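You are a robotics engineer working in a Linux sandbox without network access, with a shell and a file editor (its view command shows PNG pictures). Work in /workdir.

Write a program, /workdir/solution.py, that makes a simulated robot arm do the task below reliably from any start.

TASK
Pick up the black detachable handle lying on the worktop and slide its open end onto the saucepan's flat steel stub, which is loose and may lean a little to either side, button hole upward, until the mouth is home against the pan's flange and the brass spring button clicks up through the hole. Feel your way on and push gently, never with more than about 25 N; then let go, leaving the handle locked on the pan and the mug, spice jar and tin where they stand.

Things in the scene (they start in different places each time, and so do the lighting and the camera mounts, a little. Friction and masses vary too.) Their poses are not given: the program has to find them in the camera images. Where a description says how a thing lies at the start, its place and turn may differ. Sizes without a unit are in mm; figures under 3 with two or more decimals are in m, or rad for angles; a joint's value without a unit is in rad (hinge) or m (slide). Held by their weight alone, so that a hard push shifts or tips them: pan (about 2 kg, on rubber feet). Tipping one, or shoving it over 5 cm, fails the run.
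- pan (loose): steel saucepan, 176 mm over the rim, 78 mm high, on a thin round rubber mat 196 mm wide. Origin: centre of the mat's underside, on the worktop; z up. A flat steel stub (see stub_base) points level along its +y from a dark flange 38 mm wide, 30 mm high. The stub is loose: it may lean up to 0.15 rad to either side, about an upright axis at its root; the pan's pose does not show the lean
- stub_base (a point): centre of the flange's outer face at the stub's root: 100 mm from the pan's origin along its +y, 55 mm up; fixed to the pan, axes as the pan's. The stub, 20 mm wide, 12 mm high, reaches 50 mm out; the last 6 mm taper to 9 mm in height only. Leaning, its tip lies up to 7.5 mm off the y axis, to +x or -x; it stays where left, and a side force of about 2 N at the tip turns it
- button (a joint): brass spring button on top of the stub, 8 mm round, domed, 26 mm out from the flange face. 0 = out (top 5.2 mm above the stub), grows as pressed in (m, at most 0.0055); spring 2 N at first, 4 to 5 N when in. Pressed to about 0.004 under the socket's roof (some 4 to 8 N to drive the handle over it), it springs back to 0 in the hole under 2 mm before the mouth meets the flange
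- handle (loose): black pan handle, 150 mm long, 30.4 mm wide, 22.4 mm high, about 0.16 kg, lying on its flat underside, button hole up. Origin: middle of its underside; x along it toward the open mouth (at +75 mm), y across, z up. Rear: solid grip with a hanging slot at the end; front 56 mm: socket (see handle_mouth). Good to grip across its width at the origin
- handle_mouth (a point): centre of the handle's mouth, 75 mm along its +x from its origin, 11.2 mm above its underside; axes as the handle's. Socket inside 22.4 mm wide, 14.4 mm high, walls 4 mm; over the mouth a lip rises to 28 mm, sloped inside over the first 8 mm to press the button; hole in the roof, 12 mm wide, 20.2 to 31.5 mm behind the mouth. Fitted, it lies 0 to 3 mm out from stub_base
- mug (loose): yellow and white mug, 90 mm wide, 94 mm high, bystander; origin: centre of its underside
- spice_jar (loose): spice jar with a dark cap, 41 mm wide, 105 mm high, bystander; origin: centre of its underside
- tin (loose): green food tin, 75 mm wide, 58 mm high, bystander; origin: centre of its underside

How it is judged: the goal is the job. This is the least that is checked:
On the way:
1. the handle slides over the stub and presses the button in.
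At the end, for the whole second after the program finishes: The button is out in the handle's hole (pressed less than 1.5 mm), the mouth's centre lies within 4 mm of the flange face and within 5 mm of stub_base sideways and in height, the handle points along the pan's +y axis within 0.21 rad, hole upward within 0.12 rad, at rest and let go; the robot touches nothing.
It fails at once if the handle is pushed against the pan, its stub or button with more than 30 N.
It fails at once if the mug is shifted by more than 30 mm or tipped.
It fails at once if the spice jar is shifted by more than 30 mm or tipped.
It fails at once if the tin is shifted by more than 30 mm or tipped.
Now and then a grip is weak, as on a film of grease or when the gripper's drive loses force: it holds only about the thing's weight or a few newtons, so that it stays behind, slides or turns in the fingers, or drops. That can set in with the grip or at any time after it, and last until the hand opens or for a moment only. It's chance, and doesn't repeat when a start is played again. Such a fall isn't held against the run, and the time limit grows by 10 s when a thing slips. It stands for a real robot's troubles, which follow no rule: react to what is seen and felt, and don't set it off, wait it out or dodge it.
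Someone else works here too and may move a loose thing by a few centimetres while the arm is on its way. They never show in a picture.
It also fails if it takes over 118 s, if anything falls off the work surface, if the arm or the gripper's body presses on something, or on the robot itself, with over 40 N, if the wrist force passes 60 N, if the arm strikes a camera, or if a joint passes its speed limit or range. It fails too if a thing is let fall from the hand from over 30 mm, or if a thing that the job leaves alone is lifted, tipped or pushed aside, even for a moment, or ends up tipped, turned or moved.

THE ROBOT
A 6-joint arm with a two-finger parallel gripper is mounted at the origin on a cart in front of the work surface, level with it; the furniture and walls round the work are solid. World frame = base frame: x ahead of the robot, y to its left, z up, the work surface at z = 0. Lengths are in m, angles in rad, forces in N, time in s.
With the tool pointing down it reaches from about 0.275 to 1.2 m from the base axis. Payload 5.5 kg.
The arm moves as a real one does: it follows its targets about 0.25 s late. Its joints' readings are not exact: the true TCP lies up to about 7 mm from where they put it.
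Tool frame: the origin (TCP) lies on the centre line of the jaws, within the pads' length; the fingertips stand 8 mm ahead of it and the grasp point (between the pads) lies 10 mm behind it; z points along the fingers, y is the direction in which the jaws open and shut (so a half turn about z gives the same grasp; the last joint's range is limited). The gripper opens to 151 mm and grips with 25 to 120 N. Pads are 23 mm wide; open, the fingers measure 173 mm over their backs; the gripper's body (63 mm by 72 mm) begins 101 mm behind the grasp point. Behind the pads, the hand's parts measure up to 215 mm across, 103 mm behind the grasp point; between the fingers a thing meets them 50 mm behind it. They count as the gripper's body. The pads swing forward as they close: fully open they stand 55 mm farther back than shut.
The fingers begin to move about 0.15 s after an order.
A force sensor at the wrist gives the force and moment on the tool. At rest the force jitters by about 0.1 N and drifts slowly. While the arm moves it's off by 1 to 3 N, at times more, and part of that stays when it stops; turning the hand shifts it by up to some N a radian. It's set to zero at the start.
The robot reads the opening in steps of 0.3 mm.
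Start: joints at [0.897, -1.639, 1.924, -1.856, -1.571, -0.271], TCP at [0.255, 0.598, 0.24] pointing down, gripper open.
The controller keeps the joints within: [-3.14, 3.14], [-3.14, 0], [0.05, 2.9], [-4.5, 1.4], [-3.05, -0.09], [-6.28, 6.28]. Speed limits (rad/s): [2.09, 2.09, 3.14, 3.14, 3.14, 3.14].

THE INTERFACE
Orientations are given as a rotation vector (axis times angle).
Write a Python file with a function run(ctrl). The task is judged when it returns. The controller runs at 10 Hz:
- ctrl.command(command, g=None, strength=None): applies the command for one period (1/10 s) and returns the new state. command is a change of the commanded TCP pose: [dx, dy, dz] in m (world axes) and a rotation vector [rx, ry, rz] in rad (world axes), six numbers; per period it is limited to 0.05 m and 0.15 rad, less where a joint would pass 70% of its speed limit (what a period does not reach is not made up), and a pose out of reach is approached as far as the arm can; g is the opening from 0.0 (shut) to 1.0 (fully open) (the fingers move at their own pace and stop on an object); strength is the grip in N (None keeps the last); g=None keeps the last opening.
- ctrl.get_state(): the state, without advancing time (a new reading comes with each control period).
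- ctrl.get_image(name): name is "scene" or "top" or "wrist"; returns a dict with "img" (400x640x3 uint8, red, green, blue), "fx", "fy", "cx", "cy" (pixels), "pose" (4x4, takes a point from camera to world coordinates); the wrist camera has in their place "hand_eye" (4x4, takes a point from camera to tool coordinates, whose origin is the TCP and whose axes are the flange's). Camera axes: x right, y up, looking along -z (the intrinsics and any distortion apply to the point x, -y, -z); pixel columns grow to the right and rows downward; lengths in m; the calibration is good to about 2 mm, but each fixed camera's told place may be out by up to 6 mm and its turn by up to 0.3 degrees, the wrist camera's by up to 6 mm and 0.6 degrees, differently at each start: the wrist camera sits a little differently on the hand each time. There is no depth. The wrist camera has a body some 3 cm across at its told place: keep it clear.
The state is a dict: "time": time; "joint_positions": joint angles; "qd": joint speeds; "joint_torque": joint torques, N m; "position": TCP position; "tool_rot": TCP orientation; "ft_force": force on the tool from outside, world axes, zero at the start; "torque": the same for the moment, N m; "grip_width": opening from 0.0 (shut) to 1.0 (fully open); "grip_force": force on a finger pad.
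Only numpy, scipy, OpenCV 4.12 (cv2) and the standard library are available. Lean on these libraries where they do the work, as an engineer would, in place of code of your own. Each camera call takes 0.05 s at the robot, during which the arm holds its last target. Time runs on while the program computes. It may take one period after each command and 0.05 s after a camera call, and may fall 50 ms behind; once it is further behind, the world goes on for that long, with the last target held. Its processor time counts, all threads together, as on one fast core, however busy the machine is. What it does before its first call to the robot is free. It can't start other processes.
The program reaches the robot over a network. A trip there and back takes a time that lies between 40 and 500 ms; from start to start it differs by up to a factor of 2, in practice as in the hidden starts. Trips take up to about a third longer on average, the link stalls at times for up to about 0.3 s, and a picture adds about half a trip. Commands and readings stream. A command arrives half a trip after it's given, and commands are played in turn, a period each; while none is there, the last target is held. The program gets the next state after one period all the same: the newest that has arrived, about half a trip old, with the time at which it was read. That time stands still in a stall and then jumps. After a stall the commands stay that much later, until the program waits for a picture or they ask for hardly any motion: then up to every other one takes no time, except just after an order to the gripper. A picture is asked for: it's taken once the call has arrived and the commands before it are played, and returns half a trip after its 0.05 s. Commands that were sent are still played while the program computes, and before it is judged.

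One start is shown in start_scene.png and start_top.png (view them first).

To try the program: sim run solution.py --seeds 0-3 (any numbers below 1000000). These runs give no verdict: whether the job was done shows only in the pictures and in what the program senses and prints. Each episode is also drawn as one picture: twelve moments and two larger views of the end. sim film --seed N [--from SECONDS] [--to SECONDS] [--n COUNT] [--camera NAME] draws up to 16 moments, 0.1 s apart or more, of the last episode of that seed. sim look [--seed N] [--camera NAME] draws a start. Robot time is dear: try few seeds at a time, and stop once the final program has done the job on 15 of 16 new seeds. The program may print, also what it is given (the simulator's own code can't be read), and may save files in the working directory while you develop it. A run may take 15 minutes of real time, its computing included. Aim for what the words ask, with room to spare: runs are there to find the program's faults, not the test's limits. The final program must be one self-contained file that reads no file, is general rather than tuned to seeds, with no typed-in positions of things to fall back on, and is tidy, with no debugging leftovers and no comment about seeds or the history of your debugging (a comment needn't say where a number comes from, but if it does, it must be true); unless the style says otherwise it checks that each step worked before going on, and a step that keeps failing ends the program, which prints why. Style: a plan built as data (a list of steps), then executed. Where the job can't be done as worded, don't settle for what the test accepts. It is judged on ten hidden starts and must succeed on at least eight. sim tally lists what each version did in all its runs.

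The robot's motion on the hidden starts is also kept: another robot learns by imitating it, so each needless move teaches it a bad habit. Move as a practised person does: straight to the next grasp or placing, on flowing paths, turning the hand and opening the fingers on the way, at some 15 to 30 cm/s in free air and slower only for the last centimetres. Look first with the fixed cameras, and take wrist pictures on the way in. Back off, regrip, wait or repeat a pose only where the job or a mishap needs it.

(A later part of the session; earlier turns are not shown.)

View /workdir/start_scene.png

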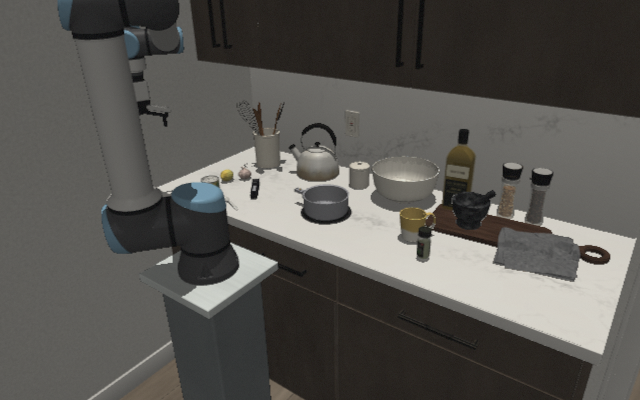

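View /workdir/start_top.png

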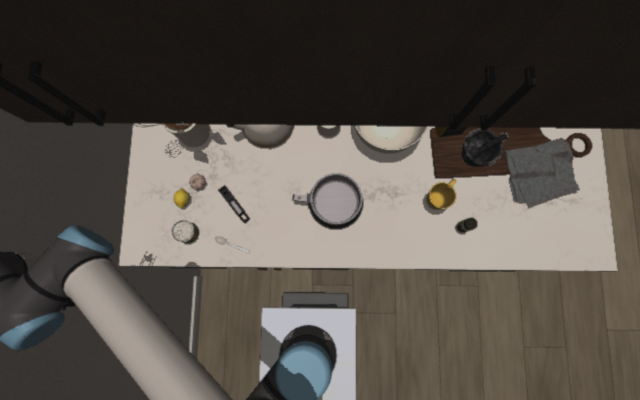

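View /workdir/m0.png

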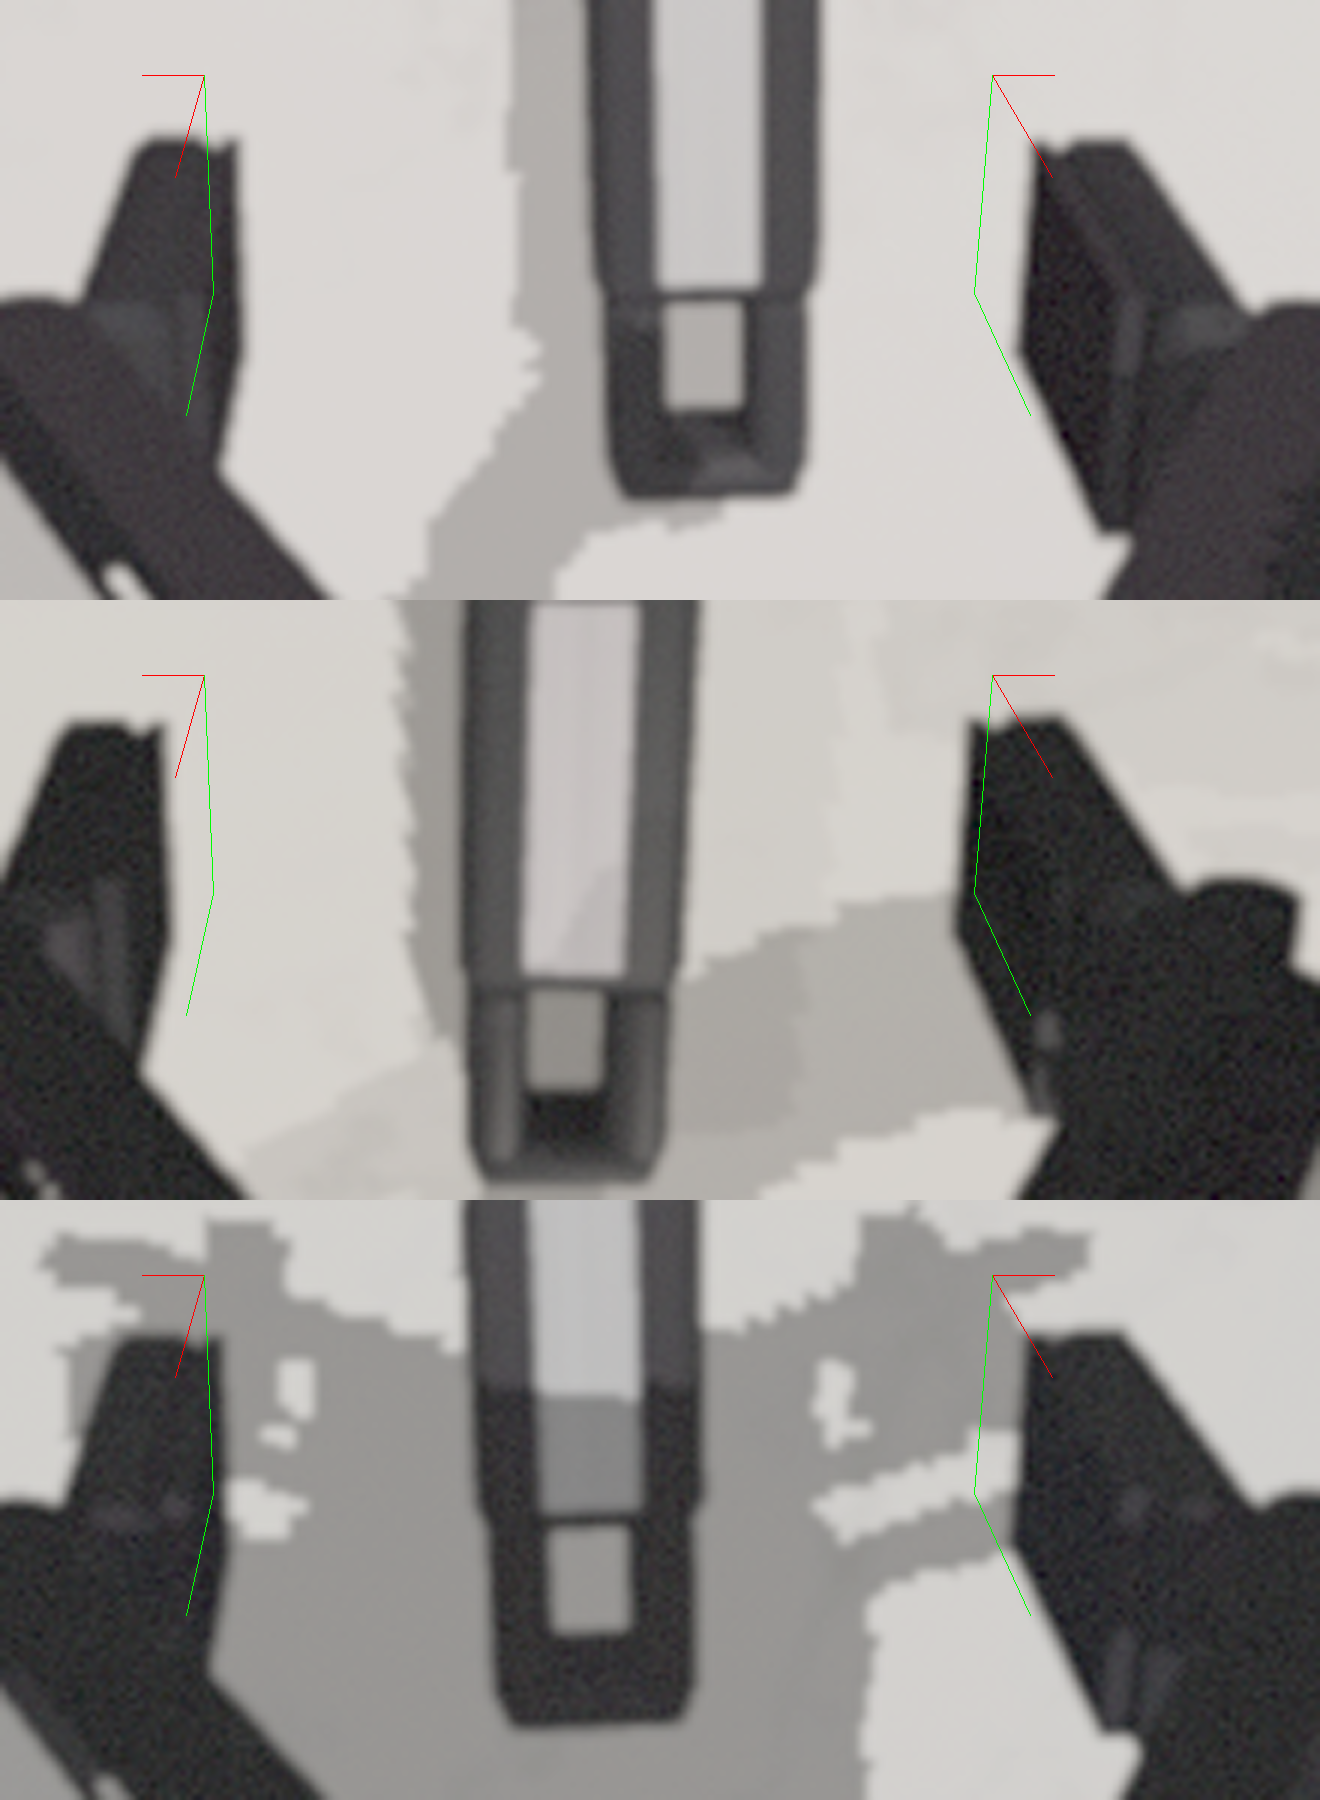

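```bash
cd /workdir; cat > vis.py <<'E'
"""Fit the detachable handle onto the saucepan's stub.

The top camera finds handle and pan roughly; the wrist camera measures them by fitting edge
models; the handle is then slid on under force control.  A pose is [x, y, z, yaw, pitch].
The hand's pose has x toward the wrist camera and z up, like a handle held in it.
"""
import cv2
import numpy as np
from scipy.optimize import least_squares
from scipy.spatial.transform import Rotation

cv2.setNumThreads(1)

# ---------------------------------------------------------------- geometry (m, rad)

HALF_LENGTH, HALF_WIDTH, HEIGHT = 0.075, 0.0152, 0.0224     # handle
MOUTH = np.array([HALF_LENGTH, 0, HEIGHT / 2, 0, 0])
INLAY_REAR, INLAY_FRONT, INLAY_HALF = -0.046, 0.010, 0.007  # steel strip on the handle's grip
MAT_RADIUS, MAT_TOP, RIM_RADIUS, RIM_TOP = 0.098, 0.003, 0.088, 0.078
ROOT_RADIUS, STUB_AXIS, STUB_LENGTH = 0.100, 0.055, 0.050
BUTTON_OUT, BUTTON_Z = 0.026, 0.0625
FULL_OPENING, OPEN = 0.151, 0.5
PAD_TIP = 0.004                                             # above the TCP at the opening OPEN
TOOL_IN_HAND = np.diag([1.0, -1.0, -1.0, 1.0])


def matrix(pose):
    x, y, z, yaw, pitch = pose
    c, s, cp, sp = np.cos(yaw), np.sin(yaw), np.cos(pitch), np.sin(pitch)
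    return np.array([[c * cp, -s, c * sp, x], [s * cp, c, s * sp, y], [-sp, 0, cp, z], [0, 0, 0, 1]])


def pose_of(T):
    return np.array([*T[:3, 3], np.arctan2(-T[0, 1], T[1, 1]), np.arctan2(-T[2, 0], T[2, 2])])


def apply(T, points):
    return points @ T[:3, :3].T + T[:3, 3]


def wrap(angle):
    return (angle + np.pi) % (2 * np.pi) - np.pi


def heading(yaw):
    return np.array([np.cos(yaw), np.sin(yaw)])


def bearing(vector):
    return np.arctan2(vector[1], vector[0])


# ---------------------------------------------------------------- image tools

class View:
    """A picture and the pose of the camera that took it."""

    def __init__(self, shot, camera):
        self.shot, self.camera = shot, camera
        rgb = shot["img"].astype(np.float32)
        self.grey = cv2.cvtColor(rgb, cv2.COLOR_RGB2GRAY)
        self.brass = (rgb[..., 0] - rgb[..., 2]) / (rgb[..., 0] + rgb[..., 2] + 30)

    def project(self, points):
        q, k = (points - self.camera[:3, 3]) @ self.camera[:3, :3], self.shot
        return np.stack([k["cx"] - k["fx"] * q[..., 0] / q[..., 2],
                         k["cy"] + k["fy"] * q[..., 1] / q[..., 2]], -1)

    def plan(self, image, centre, half, z, cell):
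        """The image as a map of the level plane at height z, and each cell's x, y."""
        axes = [c + np.arange(-h, h, cell) for c, h in zip(centre, half)]
        xy = np.dstack(np.meshgrid(*axes))
        return sample(image, self.project(np.dstack([xy, np.full(xy.shape[:2], z)]))), xy


def sample(image, uv):
    flat = uv.reshape(len(uv), -1, 2).astype(np.float32)
    return cv2.remap(image, flat, None, cv2.INTER_LINEAR,
                     borderMode=cv2.BORDER_REPLICATE).reshape(uv.shape[:-1])


def line(start, end, count):
    """An edge cut into pieces.  Seen from above, the bright side is to the right of its run."""
    points = np.linspace(start, end, count + 1)
    return np.stack([points[:-1], points[1:]], 1)


def circle(centre, radius, z, count):
    """The pieces of a circle that is dark inside."""
    turn = np.linspace(0, 2 * np.pi, count + 1)
    points = np.column_stack([centre + radius * heading(turn).T, np.full(count + 1, z)])
    return np.stack([points[:-1], points[1:]], 1)


def find_edges(view, image, pieces, reach, contrast, signed):
    """For each piece: the strongest edge within reach pixels, its normal and a weight 0..1."""
    ends = view.project(pieces)
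    run = ends[:, 1] - ends[:, 0]
    normal = np.column_stack([-run[:, 1], run[:, 0]]) / np.linalg.norm(run, axis=1)[:, None]
    across = np.arange(-reach - 1.5, reach + 1.6, 0.5)
    along = ends[:, :1] + np.linspace(0.1, 0.9, 5)[:, None] * run[:, None]
    uv = along[:, :, None] + across[:, None] * normal[:, None, None]
    profile = sample(image, uv).mean(1)
    slope = (profile[:, 4:] - profile[:, :-4]) if signed else abs(profile[:, 4:] - profile[:, :-4])
    rank = slope if image is view.brass else slope / (profile[:, 4:] + profile[:, :-4] + 20)
    rows, best = np.arange(len(pieces)), rank[:, 1:-1].argmax(1) + 1
    for _ in range(3):
        best = np.clip(best + slope[rows[:, None], best[:, None] + [-1, 0, 1]].argmax(1) - 1,
                       1, slope.shape[1] - 2)
    before, peak, after = (slope[rows, best + i] for i in (-1, 0, 1))
    shift = across[best + 2] + 0.25 * np.clip(
        (after - before) / np.maximum(2 * peak - before - after, 1e-6), -1, 1)
    inside = ((uv > 0) & (uv < np.array(image.shape[::-1]) - 1)).all((1, 2, 3))
    weight = np.clip(2 * peak / contrast - 1, 0, 1) * inside * (peak >= np.maximum(before, after))
    return ends.mean(1) + shift[:, None] * normal, normal, weight


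def fit_edges(view, model, guess, spread, reaches):
    """Fit the parameters of model(p) -> [(pieces, image, contrast, signed), ...] to the picture.

    spread is how far each parameter is expected to lie from the guess.  Returns the parameters
    and, for each group of pieces, the share that lies on an edge.
    """
    guess, spread = np.asarray(guess, float), np.asarray(spread, float)
    step = np.zeros(len(guess))
    for reach in reaches:
        found = [find_edges(view, image, pieces, reach, contrast, signed)
                 for pieces, image, contrast, signed in model(guess + step * spread)]
        point, normal, weight = map(np.concatenate, zip(*found))

        def misses(u):
            middles = view.project(np.concatenate([g[0] for g in model(guess + u * spread)])).mean(1)
            return ((middles - point) * normal).sum(1)

        scale = max(0.15 * reach, 0.3)
        step = least_squares(lambda u: np.r_[misses(u) * weight, 0.3 * u], step, loss="cauchy",
                             f_scale=scale, ftol=1e-3, max_nfev=12).x
    hit = (abs(misses(step)) < 1) & (weight > 0.3)
    groups = np.split(hit, np.cumsum([len(f[2]) for f in found])[:-1])
    return guess + step * spread, np.array([g.mean() for g in groups])


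# ---------------------------------------------------------------- seeing the things

def handle_pattern(u, v, blur):
    """Brightness of a handle on a light worktop at the handle coordinates u, v."""
    def box(rear, front, half):
        return np.clip(np.minimum(np.minimum(u - rear, front - u), half - abs(v)) / blur + 0.5, 0, 1)
    return (1 - box(-HALF_LENGTH, HALF_LENGTH, HALF_WIDTH)
            + 0.7 * box(INLAY_REAR, INLAY_FRONT, INLAY_HALF) + 0.5 * box(-0.066, -0.05, 0.005))


def search_handle(view, centre, half):
    """The pose of the handle lying in the given area, to a few mm, or None."""
    cell, log = 0.004, np.log(view.grey + 10)
    image, xy = view.plan(cv2.blur(log, (2, 2), anchor=(0, 0)), centre, np.add(half, 0.09), HEIGHT, cell)
    gx, gy = np.meshgrid(*[np.arange(-22, 23) * cell] * 2)
    yaws, responses = np.arange(0, np.pi, np.pi / 14), []
    for yaw in yaws:
        c, s = heading(yaw)
        u, v = c * gx + s * gy, c * gy - s * gx
        window = (abs(u) < 0.085) & (abs(v) < 0.03)
        pattern = handle_pattern(u, v, 2 * cell) + handle_pattern(-u, v, 2 * cell)
        kernel = (pattern - pattern[window].mean()) * window
        responses.append(cv2.filter2D(image, -1, kernel / np.linalg.norm(kernel)))
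    response = np.max(responses, 0) * (abs(xy - centre) < half).all(2)
    peaks = np.flatnonzero(response == cv2.dilate(response, np.ones((9, 9))))
    u, v = (g.ravel() for g in np.meshgrid(np.linspace(-0.084, 0.084, 43), np.linspace(-0.024, 0.024, 13)))
    points = np.column_stack([u, v, np.full(u.size, HEIGHT)])
    pattern = handle_pattern(u, v, cell)
    pattern = (pattern - pattern.mean()) / pattern.std()

    def match(pose):
        seen = sample(log, view.project(apply(matrix(pose), points))[None])[0]
        return (pattern * seen).mean() / np.hypot(seen.std(), 0.1)

    def climb(pose, steps):
        score = match(pose)
        for size in steps:
            for move in np.diag([size, size, 0, 14 * size, 0])[[0, 1, 3]]:
                for sign in (1, -1):
                    while (better := match(pose + sign * move)) > score:
                        pose, score = pose + sign * move, better
        return score, pose

    which = np.argmax(responses, 0)
    starts = [np.array([*xy.reshape(-1, 2)[k], 0, yaws[which.flat[k]] + flip, 0])
              for k in peaks[np.argsort(-response.flat[peaks])[:6]] for flip in (0, np.pi)]
    best = max((climb(pose, [0.004]) for pose in starts), key=lambda c: c[0])[1]
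    score, pose = climb(best, [0.002, 0.001])
    return pose if score > 0.55 else None


def handle_edges(view, pose, mouth_free):
    T = matrix(pose)
    camera = apply(np.linalg.inv(T), view.camera[:3, 3])
    w, a, b, h = HALF_WIDTH, INLAY_REAR, INLAY_FRONT, INLAY_HALF
    left, right = (HEIGHT * (side * camera[1] < w) for side in (1, -1))
    sides = [line((0.064, w, left), (0.024, w, left), 8), line((0.024, -w, right), (0.064, -w, right), 8)]
    inlay = [line((a + 0.002, h, HEIGHT), (b - 0.002, h, HEIGHT), 6),
             line((b - 0.002, -h, HEIGHT), (a + 0.002, -h, HEIGHT), 6)]
    ends = [line((b, h - 0.002, HEIGHT), (b, 0.002 - h, HEIGHT), 4),
            line((a, 0.002 - h, HEIGHT), (a, h - 0.002, HEIGHT), 4)]
    groups = [sides, inlay, ends]
    if mouth_free:
        groups.append([line((HALF_LENGTH, -0.011, 0), (HALF_LENGTH, 0.011, 0), 6)])
    return [(apply(T, np.concatenate(g)), view.grey, 10, True) for g in groups]


def fit_handle(view, guess, spread, reaches=(6, 3, 2), mouth_free=True):
    """The handle's pose in the wrist picture, or None if it is not near the guess."""
    pose, support = fit_edges(view, lambda p: handle_edges(view, p, mouth_free), guess, spread, reaches)
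    return pose if support.mean() > 0.65 and support.min() > 0.3 else None


def fit_fingers(view, opening):
    """How far the finger pads appear from where they are; view is in the hand's frame."""
    y, z = opening * FULL_OPENING / 2, PAD_TIP
    inner = np.concatenate([line((0.009, -y, z), (-0.009, -y, z), 5)[:, ::-1],
                            line((0.009, y, z), (-0.009, y, z), 5)])
    front = np.concatenate([line((0.0115, y + 0.004, z), (0.0115, y + 0.008, z), 2),
                            line((0.0115, -y - 0.008, z), (0.0115, -y - 0.004, z), 2)])
    inner = inner[:, ::-1]
    shift, support = fit_edges(view, lambda p: [(g + p, view.grey, 10, True) for g in (inner, front)],
                               np.zeros(3), [0.004] * 3, (16, 6, 2))
    return shift if support.min() > 0.6 else None


def search_button(view, centre, half, allowed=lambda xy: True):
    """The x, y of a small brass spot with plain surroundings, or None."""
    cell = 0.001
    image, xy = view.plan(view.brass, centre, (half, half), BUTTON_Z, cell)
    image = cv2.GaussianBlur(image, (0, 0), 1.5)
    ring = cv2.circle(np.zeros((21, 21), np.uint8), (10, 10), 9, 1)
    score = (image - cv2.dilate(image, ring)) * allowed(xy)
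    best = np.unravel_index(score.argmax(), score.shape)
    spot = np.clip(score - score[best] / 2, 0, None) * (np.linalg.norm(xy - xy[best], axis=2) < 0.006)
    return np.average(xy, (0, 1), spot) if score[best] > 0.03 else None


def fit_stub(view, button, yaw, floor):
    """The stub's root x, y and the heading from its tip to its root, or None.

    floor is the worktop's height as the wrist camera sees it.
    """
    top, tip, w = floor + STUB_AXIS + 0.006, BUTTON_OUT - STUB_LENGTH, 0.010
    outline = [np.concatenate([line((tip + 0.001, s, top), (0.018, s, top), 10) for s in (w, -w)]),
               np.concatenate([line((x, -0.008, z), (x, 0.008, z), 4)
                               for x, z in ((tip, top - 0.0015), (tip + 0.006, top))])]

    def button_edges(p):
        return [(circle(p[:2], 0.0038, floor + BUTTON_Z, 16)[:, ::-1], view.brass, 0.03, True),
                (circle(p[:2], 0.0048, top, 16), view.grey, 8, True)]

    def stub_edges(p):
        return [(apply(matrix([*button, 0, p[0], 0]), g), view.grey, 3, False) for g in outline]

    def strength(angle):
        return sum(find_edges(view, image, pieces, 0.5, 6, signed)[2].sum()
                   for pieces, image, _, signed in stub_edges([angle]))

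    button, round_share = fit_edges(view, button_edges, button, [0.003] * 2, (3, 2))
    angles = yaw + np.arange(-0.4, 0.41, 0.02)
    start = angles[np.convolve([strength(a) for a in angles], [1, 2, 1], "same").argmax()]
    (yaw,), support = fit_edges(view, stub_edges, [start], [0.05], (2, 1.5))
    if round_share.max() < 0.6 or support.mean() < 0.35:
        return None
    return button + BUTTON_OUT * heading(yaw), yaw


def fit_mat(view, guess, floor, reaches):
    """The pan's centre from the part of the mat's outline that the pan does not hide, or None."""
    pieces = circle(np.zeros(2), MAT_RADIUS, floor + MAT_TOP, 72)
    middles, camera = pieces.mean(1) + [*guess, 0], view.camera[:3, 3]
    at_rim = middles + (camera - middles) * (RIM_TOP - MAT_TOP) / (camera[2] - floor - MAT_TOP)
    pieces = pieces[np.linalg.norm(at_rim[:, :2] - guess, axis=1) > RIM_RADIUS + 0.003]
    centre, support = fit_edges(view, lambda p: [(pieces + [*p, 0], view.grey, 10, True)],
                                guess, [0.01] * 2, reaches)
    return centre if support[0] > 0.35 else None


def search_pan(view, centre, half):
    """The centre of the pan's mat in the given area, or None."""
    cell = 0.004
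    image, xy = view.plan(np.log(view.grey + 10), centre, np.add(half, 0.11), MAT_TOP, cell)
    radius = np.hypot(*np.meshgrid(*[np.arange(-28, 29) * cell] * 2)) - MAT_RADIUS
    outer, inner = abs(radius - 0.005) < 0.005, abs(radius + 0.005) < 0.005
    score = cv2.filter2D(image, -1, outer / outer.sum() - inner / inner.sum())
    score *= (abs(xy - centre) < half).all(2)
    return fit_mat(view, xy.reshape(-1, 2)[score.argmax()], 0, (3, 2))
E
cat > t1.py <<'E'
from vis import *
import vis,pickle,glob,time
np.set_printoptions(precision=4,suppress=True,linewidth=150)
for f in sorted(glob.glob('d/p1*')):
    P,_=pickle.load(open(f,'rb')); P={p['name']:p for p in P}
    v=View(P['top'],P['top']['pose']); t=time.time()
    h=search_handle(v,(.47,0),(.2,.55)); t1=time.time(); c=search_pan(v,(.47,0),(.2,.55))
    b=search_button(v,c,.145,lambda xy:abs(np.linalg.norm(xy-c,axis=2)-.126)<.012)
    print(f,h,c,b,np.linalg.norm(b-c),bearing(b-c),t1-t,time.time()-t1, search_pan(View(P['top3'],P['top3']['pose']),c,(.08,.08)))
    for n in('hover','low'):
        p=P[n]; he=TOOL_IN_HAND@p['hand_eye']; sh=fit_fingers(View(p,he),p['s']['grip_width']); print('fingers',sh)
    he[:3,3]-=sh
    for n in('hover','low','pre','grip'):
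        p=P[n]; H=p['tool']@TOOL_IN_HAND; v=View(p,H@he); t=time.time()
        g=search_handle(v,h[:2],(.08,.08)); t1=time.time()
        q,s=fit_edges(v,lambda p:handle_edges(v,p,True),g,[.005,.005,.005,.05,.005],(6,3,2)); print(n,g,q,s,round(t1-t,3),round(time.time()-t1,3))
    ih=pose_of(np.linalg.inv(H)@matrix(q)); fl=q[2]
    for n in('grip','lift','A','A2','A3','B'):
        p=P[n]; v=View(p,he); q,s=fit_edges(v,lambda p:handle_edges(v,p,True),ih,[.005,.005,.005,.05,.05],(6,3,2))
        v=View(p,p['tool']@TOOL_IN_HAND@he); t=time.time(); bb=search_button(v,b,.06); r=None
        if bb is not None: r=fit_stub(v,bb,bearing(c-b),fl)
        print(n,q,s,bb,r,round(time.time()-t,3))
        if n=='A3': m=fit_mat(v,r[0]+.1*heading(bearing(c-b)),fl,(12,4,2)); print('  mat',m,m is not None and (np.linalg.norm(m-r[0]),bearing(m-r[0]),bearing(c-b-BUTTON_OUT*heading(r[1]))))
E
python3 t1.py
```

```text
d/p1_409_265.pkl [0.46   0.196  0.     1.3464 0.    ] [ 0.4076 -0.264 ] [ 0.4275 -0.1384] 0.1272136920158214 1.4131807310902016 0.24477648735046387 0.048178911209106445 [ 0.4077 -0.2641]
fingers [-0.0047 -0.0035 -0.    ]
fingers [-0.0047 -0.0035 -0.0001]
hover [0.474  0.198  0.     1.3464 0.    ] [ 0.4751  0.1957 -0.0082  1.3585 -0.1016] [1. 1. 1. 1.] 0.1 0.057
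low [0.474  0.199  0.     1.3464 0.    ] [ 0.4746  0.1963 -0.006   1.356  -0.0932] [1.     0.8333 1.     1.    ] 0.101 0.055
pre [0.475  0.2    0.     1.3464 0.    ] [ 0.4749  0.199  -0.002   1.3576 -0.0009] [1.  0.5 0.5 0. ] 0.097 0.044
grip [0.479  0.199  0.     1.3744 0.    ] [ 0.4798  0.1957 -0.006   1.404  -0.0384] [1.  0.5 0.5 1. ] 0.1 0.072
grip [ 0.0044 -0.0005 -0.0198  0.0072 -0.0915] [1.     0.5833 1.     1.    ] None None 0.001
lift [ 0.0043 -0.0005 -0.0201  0.0067 -0.0892] [1.     0.6667 1.     1.    ] None None 0.001
A [ 0.0041 -0.0007 -0.0211  0.0067 -0.0611] [1.  1.  0.5 1. ] None None 0.001
A2 [ 0.0041 -0.0007 -0.021   0.0066 -0.059 ] [1.  1.  0.5 1. ] [ 0.4368 -0.1386] (array([ 0.4313, -0.1636]), np.float64(-1.795590665504589)) 0.037
A3 [ 0.0039 -0.0007 -0.0214  0.0059 -0.0513] [1.     0.9167 0.5    1.    ] [ 0.4369 -0.1385] None 0.05
Traceback (most recent call last):
  File "/workdir/t1.py", line 23, in <module>
    if n=='A3': m=fit_mat(v,r[0]+.1*heading(bearing(c-b)),fl,(12,4,2)); print('  mat',m,m is not None and (np.linalg.norm(m-r[0]),bearing(m-r[0]),bearing(c-b-BUTTON_OUT*heading(r[1]))))
                            ~^^^
TypeError: 'NoneType' object is not subscriptable
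```

```bash
cd /workdir; cat > t2.py <<'E'
from vis import *
import vis,pickle,glob,time
np.set_printoptions(precision=2,suppress=True,linewidth=150)
for f in sorted(glob.glob('d/p1*')):
    P,_=pickle.load(open(f,'rb')); P={p['name']:p for p in P}
    v=View(P['top'],P['top']['pose']); h=search_handle(v,(.47,0),(.2,.55))
    p=P['hover']; he=TOOL_IN_HAND@p['hand_eye']; sh=fit_fingers(View(p,he),p['s']['grip_width']); print('fingers',sh*1e3)
    he[:3,3]-=sh-[-.004,0,0]
    for n in('hover','low','pre'):
        p=P[n]; H=p['tool']@TOOL_IN_HAND; v=View(p,H@he)
        g=search_handle(v,h[:2],(.08,.08))
        def model(q):
            vis.INLAY_REAR,vis.INLAY_FRONT,vis.INLAY_HALF,vis.HALF_WIDTH=q[4:8]
            ps=[*q[:4],0]
            return handle_edges(v,ps,True)+[(apply(matrix(ps),line((-.075,.007,.021),(-.075,-.007,.021),4)),v.grey,10,True)]
        q,s=fit_edges(v,model,[*g[:4],-.05,.01,.007,.0152],[.005,.005,.005,.05,.005,.005,.003,.003],(8,6,3,2,2)); print(n,q*1e3,s)
        vis.INLAY_REAR,vis.INLAY_FRONT,vis.INLAY_HALF,vis.HALF_WIDTH=-.046,.01,.007,.0152
E
python3 t2.py
```

```text
fingers [-4.71 -3.46 -0.04]
hover [ 473.45  191.56   -1.7  1349.1   -42.2     9.65    6.55   14.97] [1. 1. 1. 1. 1.]
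low [ 473.08  192.1    -1.21 1349.42  -42.17    9.63    6.51   15.  ] [1. 1. 1. 1. 1.]
pre [ 473.26  192.23   -1.1  1352.04  -42.4     9.37    6.49   15.16] [1.   1.   1.   1.   0.25]
fingers [-2.07  3.26  1.64]
hover [ 484.9   122.33   -0.77 2869.38  -42.15    9.58    6.52   15.17] [1. 1. 1. 1. 1.]
low [ 485.2   122.82   -0.55 2868.3   -42.18    9.63    6.47   15.19] [1. 1. 1. 1. 1.]
pre [ 485.2   122.61   -0.19 2866.36  -42.27    9.47    6.43   15.15] [1. 1. 1. 1. 1.]
fingers [-3.07 -2.22  2.3 ]
hover [ 508.06  299.68   -0.18 1704.86  -41.97    9.61    6.49   15.09] [1. 1. 1. 1. 1.]
low [ 508.21  300.21    0.2  1704.8   -42.18    9.55    6.42   15.15] [1. 1. 1. 1. 1.]
pre [ 508.54  300.33    0.53 1703.79  -42.37    9.35    6.4    15.23] [1. 1. 1. 1. 1.]
```

```bash
cd /workdir; python3 - <<'E'
s=open('vis.py').read()
s=s.replace("-0.046, 0.010, 0.007  #","-0.0422, 0.0095, 0.0065  #").replace("0.075, 0.0152, 0.0224 ","0.075, 0.0152, 0.0224 ")
s=s.replace("""    inner = np.concatenate([line((0.009, -y, z), (-0.009, -y, z), 5)[:, ::-1],
                            line((0.009, y, z), (-0.009, y, z), 5)])
    front = np.concatenate([line((0.0115, y + 0.004, z), (0.0115, y + 0.008, z), 2),
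                            line((0.0115, -y - 0.008, z), (0.0115, -y - 0.004, z), 2)])
    inner = inner[:, ::-1]
""","""    x = PAD_FRONT
    inner = np.concatenate([line((x - 0.002, -y, z), (x - 0.02, -y, z), 5),
                            line((x - 0.02, y, z), (x - 0.002, y, z), 5)])
    front = np.concatenate([line((x, y + 0.004, z), (x, y + 0.008, z), 2),
                            line((x, -y - 0.008, z), (x, -y - 0.004, z), 2)])
""").replace("PAD_TIP = 0.004                                             # above the TCP at the opening OPEN","PAD_FRONT, PAD_TIP = 0.008, 0.005                           # a pad's corner at the opening OPEN")
open('vis.py','w').write(s)
s=open('t1.py').read()
s=s.replace("if n=='A3':","if n=='A3' and r:")
s=s.replace("        print(n,q,s,bb","""        if r:
            im=cv2.resize((255*(p['img'][:170,240:400,::-1]/255)**.6).astype('u1'),None,fx=3,fy=3,interpolation=cv2.INTER_CUBIC)
            Q=apply(matrix([*r[0],fl+.061,r[1],0]),np.array([[0,.01,0],[-.05,.01,-.0015],[-.05,-.01,-.0015],[0,-.01,0],[-.026,0,.0015]]))
            for u in ((v.project(Q)-[240,0]+.5)*3-.5): cv2.circle(im,(u*8).astype(int),16,(0,0,255),-1,cv2.LINE_AA,3)
            IM.append(im)
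        print(n,q,s,bb""").replace("for f in","IM=[]\nfor f in")+"\nIM+=[IM[0]*0]*(-len(IM)%4);cv2.imwrite('m.png',np.vstack([np.hstack(IM[i:i+4]) for i in range(0,len(IM),4)]))"
open('t1.py','w').write(s)
E
python3 t1.py
```

View /workdir/m.png

```text
d/p1_409_265.pkl [0.46   0.197  0.     1.3464 0.    ] [ 0.4076 -0.264 ] [ 0.4275 -0.1384] 0.1272136920158214 1.4131807310902016 0.24670934677124023 0.04315018653869629 [ 0.4077 -0.2641]
fingers [-0.0012 -0.0035 -0.0011]
fingers [-0.0012 -0.0035 -0.0011]
hover [0.473  0.193  0.     1.3464 0.    ] [ 0.4736  0.192  -0.0009  1.3498  0.0044] [1. 1. 1. 1.] 0.116 0.059
low [0.473  0.194  0.     1.3464 0.    ] [ 0.4732  0.1926 -0.0002  1.3492  0.004 ] [1. 1. 1. 1.] 0.115 0.042
pre [0.474  0.194  0.     1.3464 0.    ] [0.4733 0.1927 0.0002 1.3521 0.0006] [1. 1. 1. 1.] 0.098 0.044
Traceback (most recent call last):
  File "/workdir/t1.py", line 17, in <module>
    q,s=fit_edges(v,lambda p:handle_edges(v,p,True),g,[.005,.005,.005,.05,.005],(6,3,2)); print(n,g,q,s,round(t1-t,3),round(time.time()-t1,3))
        ~~~~~~~~~^^^^^^^^^^^^^^^^^^^^^^^^^^^^^^^^^^^^^^^^^^^^^^^^^^^^^^^^^^^^^^^^^^^^^^^
  File "/workdir/vis.py", line 125, in fit_edges
    step = np.zeros(len(guess))
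                    ~~~^^^^^^^
TypeError: len() of unsized object
```

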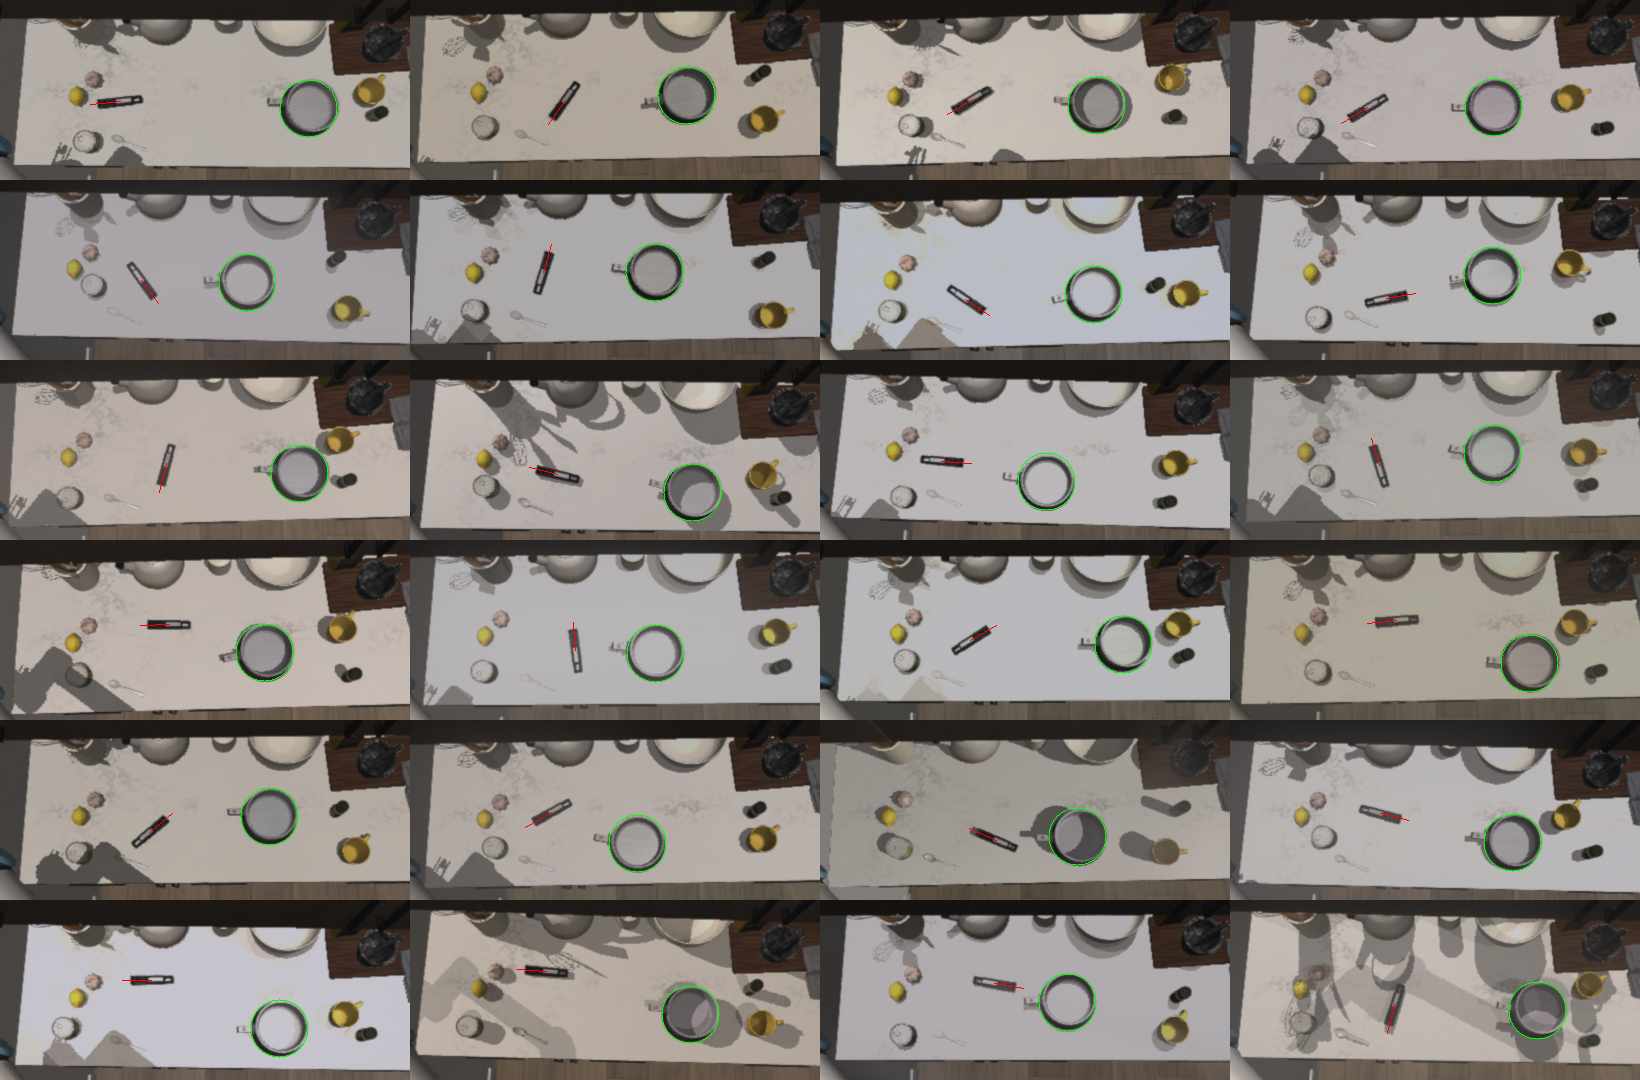

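```bash
cd /workdir; sed -i "s/g=search_handle(v,h\[:2\],(.08,.08)); t1/g=search_handle(v,h[:2],(.08,.08)) if n!='grip' else pose_of(H)-[0,0,.015,0,0]; t1/; s/g,\[.005,.005,.005,.05,.005\],(6,3,2)/g,[.005,.005,.005,.05,.005],(12,6,3,2)/" t1.py; python3 t1.py
```

View /workdir/m.png

```text
d/p1_409_265.pkl [0.46   0.197  0.     1.3464 0.    ] [ 0.4076 -0.264 ] [ 0.4275 -0.1384] 0.1272136920158214 1.4131807310902016 0.38005495071411133 0.04315829277038574 [ 0.4077 -0.2641]
fingers [-0.0012 -0.0035 -0.0011]
fingers [-0.0012 -0.0035 -0.0011]
hover [0.473  0.193  0.     1.3464 0.    ] [ 0.4736  0.192  -0.0009  1.3497  0.0042] [1. 1. 1. 1.] 0.105 0.045
low [0.473  0.194  0.     1.3464 0.    ] [ 0.4732  0.1925 -0.0005  1.3496  0.0021] [1. 1. 1. 1.] 0.095 0.045
pre [0.474  0.194  0.     1.3464 0.    ] [0.4733 0.1927 0.0002 1.3521 0.0005] [1. 1. 1. 1.] 0.094 0.04
grip [ 0.4786  0.192   0.0005  1.399  -0.0002] [0.479  0.1923 0.0003 1.4029 0.0004] [1. 1. 1. 1.] 0.0 0.042
grip [ 0.0004 -0.0003 -0.0152  0.0039  0.0008] [1. 1. 1. 1.] None None 0.002
lift [ 0.0003 -0.0004 -0.0154  0.0029  0.002 ] [1. 1. 1. 1.] None None 0.002
A [ 0.0004 -0.0004 -0.0153  0.0046 -0.0004] [1. 1. 1. 1.] None None 0.002
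A2 [ 0.0005 -0.0004 -0.0152  0.005  -0.0017] [1. 1. 1. 1.] [ 0.4373 -0.1352] (array([ 0.4316, -0.1602]), np.float64(-1.8055066738134793)) 0.037
A3 [ 0.0004 -0.0004 -0.0152  0.0046 -0.0003] [1. 1. 1. 1.] [ 0.4375 -0.1349] (array([ 0.4321, -0.1608]), np.float64(-1.7667527078820817)) 0.04
  mat [ 0.4162 -0.2604] (np.float64(0.10081977907190393), np.float64(-1.7290017189128424), np.float64(-1.7185674451151416))
B [ 0.0004 -0.0004 -0.0152  0.0034 -0.0019] [1. 1. 1. 1.] [ 0.4378 -0.1355] (array([ 0.4319, -0.1602]), np.float64(-1.8086294355649752)) 0.038
d/p1_463_379.pkl [0.468  0.121  0.     2.8892 0.    ] [ 0.4607 -0.3757] [ 0.4669 -0.2499] 0.12596910871398848 1.5215416391250152 0.25261425971984863 0.04067111015319824 [ 0.4609 -0.3758]
fingers [0.0014 0.0033 0.0007]
fingers [0.0013 0.0033 0.0007]
hover [0.483  0.122  0.     2.8612 0.    ] [ 0.4844  0.1225 -0.      2.8694  0.0007] [1. 1. 1. 1.] 0.109 0.048
low [0.482  0.124  0.     2.8752 0.    ] [0.4847 0.123  0.0002 2.8682 0.0019] [1. 1. 1. 1.] 0.099 0.046
pre [0.483  0.123  0.     2.8752 0.    ] [0.4847 0.1228 0.0008 2.8664 0.0005] [1. 1. 1. 1.] 0.099 0.045
grip [0.4797 0.1189 0.0006 2.8198 0.0012] [ 0.4834  0.1181  0.0008  2.8237 -0.0001] [1. 1. 1. 1.] 0.0 0.042
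grip [-0.0037 -0.0003 -0.0148  0.0039 -0.002 ] [1. 1. 1. 1.] None None 0.002
lift [-0.0039 -0.0003 -0.0151  0.0039 -0.0014] [1. 1. 1. 1.] None None 0.002
A [-0.004  -0.0004 -0.0153  0.0033  0.0002] [1. 1. 1. 1.] None None 0.002
A2 [-0.004  -0.0004 -0.0153  0.0027  0.0005] [1. 1. 1. 1.] [ 0.4737 -0.2478] None 0.039
A3 [-0.0039 -0.0004 -0.0152  0.0032 -0.0001] [1. 1. 1. 1.] [ 0.474 -0.247] (array([ 0.4704, -0.2726]), np.float64(-1.7408681281430272)) 0.04
  mat [ 0.4675 -0.3746] (np.float64(0.1020009806728308), np.float64(-1.5989645604277638), np.float64(-1.5887747630087878))
B [-0.0039 -0.0004 -0.0152  0.0032 -0.0005] [1. 1. 1. 1.] None None 0.002
d/p1_490_349.pkl [0.507  0.304  0.     1.6972 0.    ] [ 0.4884 -0.3485] [ 0.5044 -0.2224] 0.12705580348564566 1.444750292128697 0.32973384857177734 0.04428434371948242 [ 0.4889 -0.3491]
fingers [ 0.     -0.0022  0.0013]
fingers [ 0.0004 -0.0023  0.001 ]
hover [0.508  0.301  0.     1.6972 0.    ] [ 0.508   0.3002  0.0005  1.7054 -0.0003] [1. 1. 1. 1.] 0.11 0.045
low [0.508  0.302  0.     1.7112 0.    ] [0.5081 0.3008 0.0013 1.7053 0.0004] [1. 1. 1. 1.] 0.103 0.055
pre [0.508  0.304  0.     1.7112 0.    ] [ 0.5084  0.3009  0.0021  1.7046 -0.0003] [1. 1. 1. 1.] 0.111 0.043
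grip [ 0.5088  0.3022  0.0007  1.6581 -0.0002] [ 0.5091  0.3011  0.0021  1.6922 -0.0012] [1. 1. 1. 1.] 0.0 0.048
grip [-0.0011 -0.0003 -0.0135  0.0343 -0.0019] [1. 1. 1. 1.] None None 0.002
lift [-0.0011 -0.0003 -0.0136  0.0348 -0.0032] [1. 1. 1. 1.] None None 0.002
A [-0.001  -0.0003 -0.0134  0.0329 -0.0003] [1. 1. 1. 1.] None None 0.002
A2 [-0.0011 -0.0004 -0.0136  0.0327  0.0008] [0.9375 1.     1.     1.    ] [ 0.5035 -0.2203] None 0.038
A3 [-0.001  -0.0003 -0.0134  0.0328  0.0004] [1. 1. 1. 1.] [ 0.504  -0.2196] None 0.045
B [-0.001  -0.0004 -0.0134  0.0327  0.0007] [1. 1. 1. 1.] None None 0.002
```

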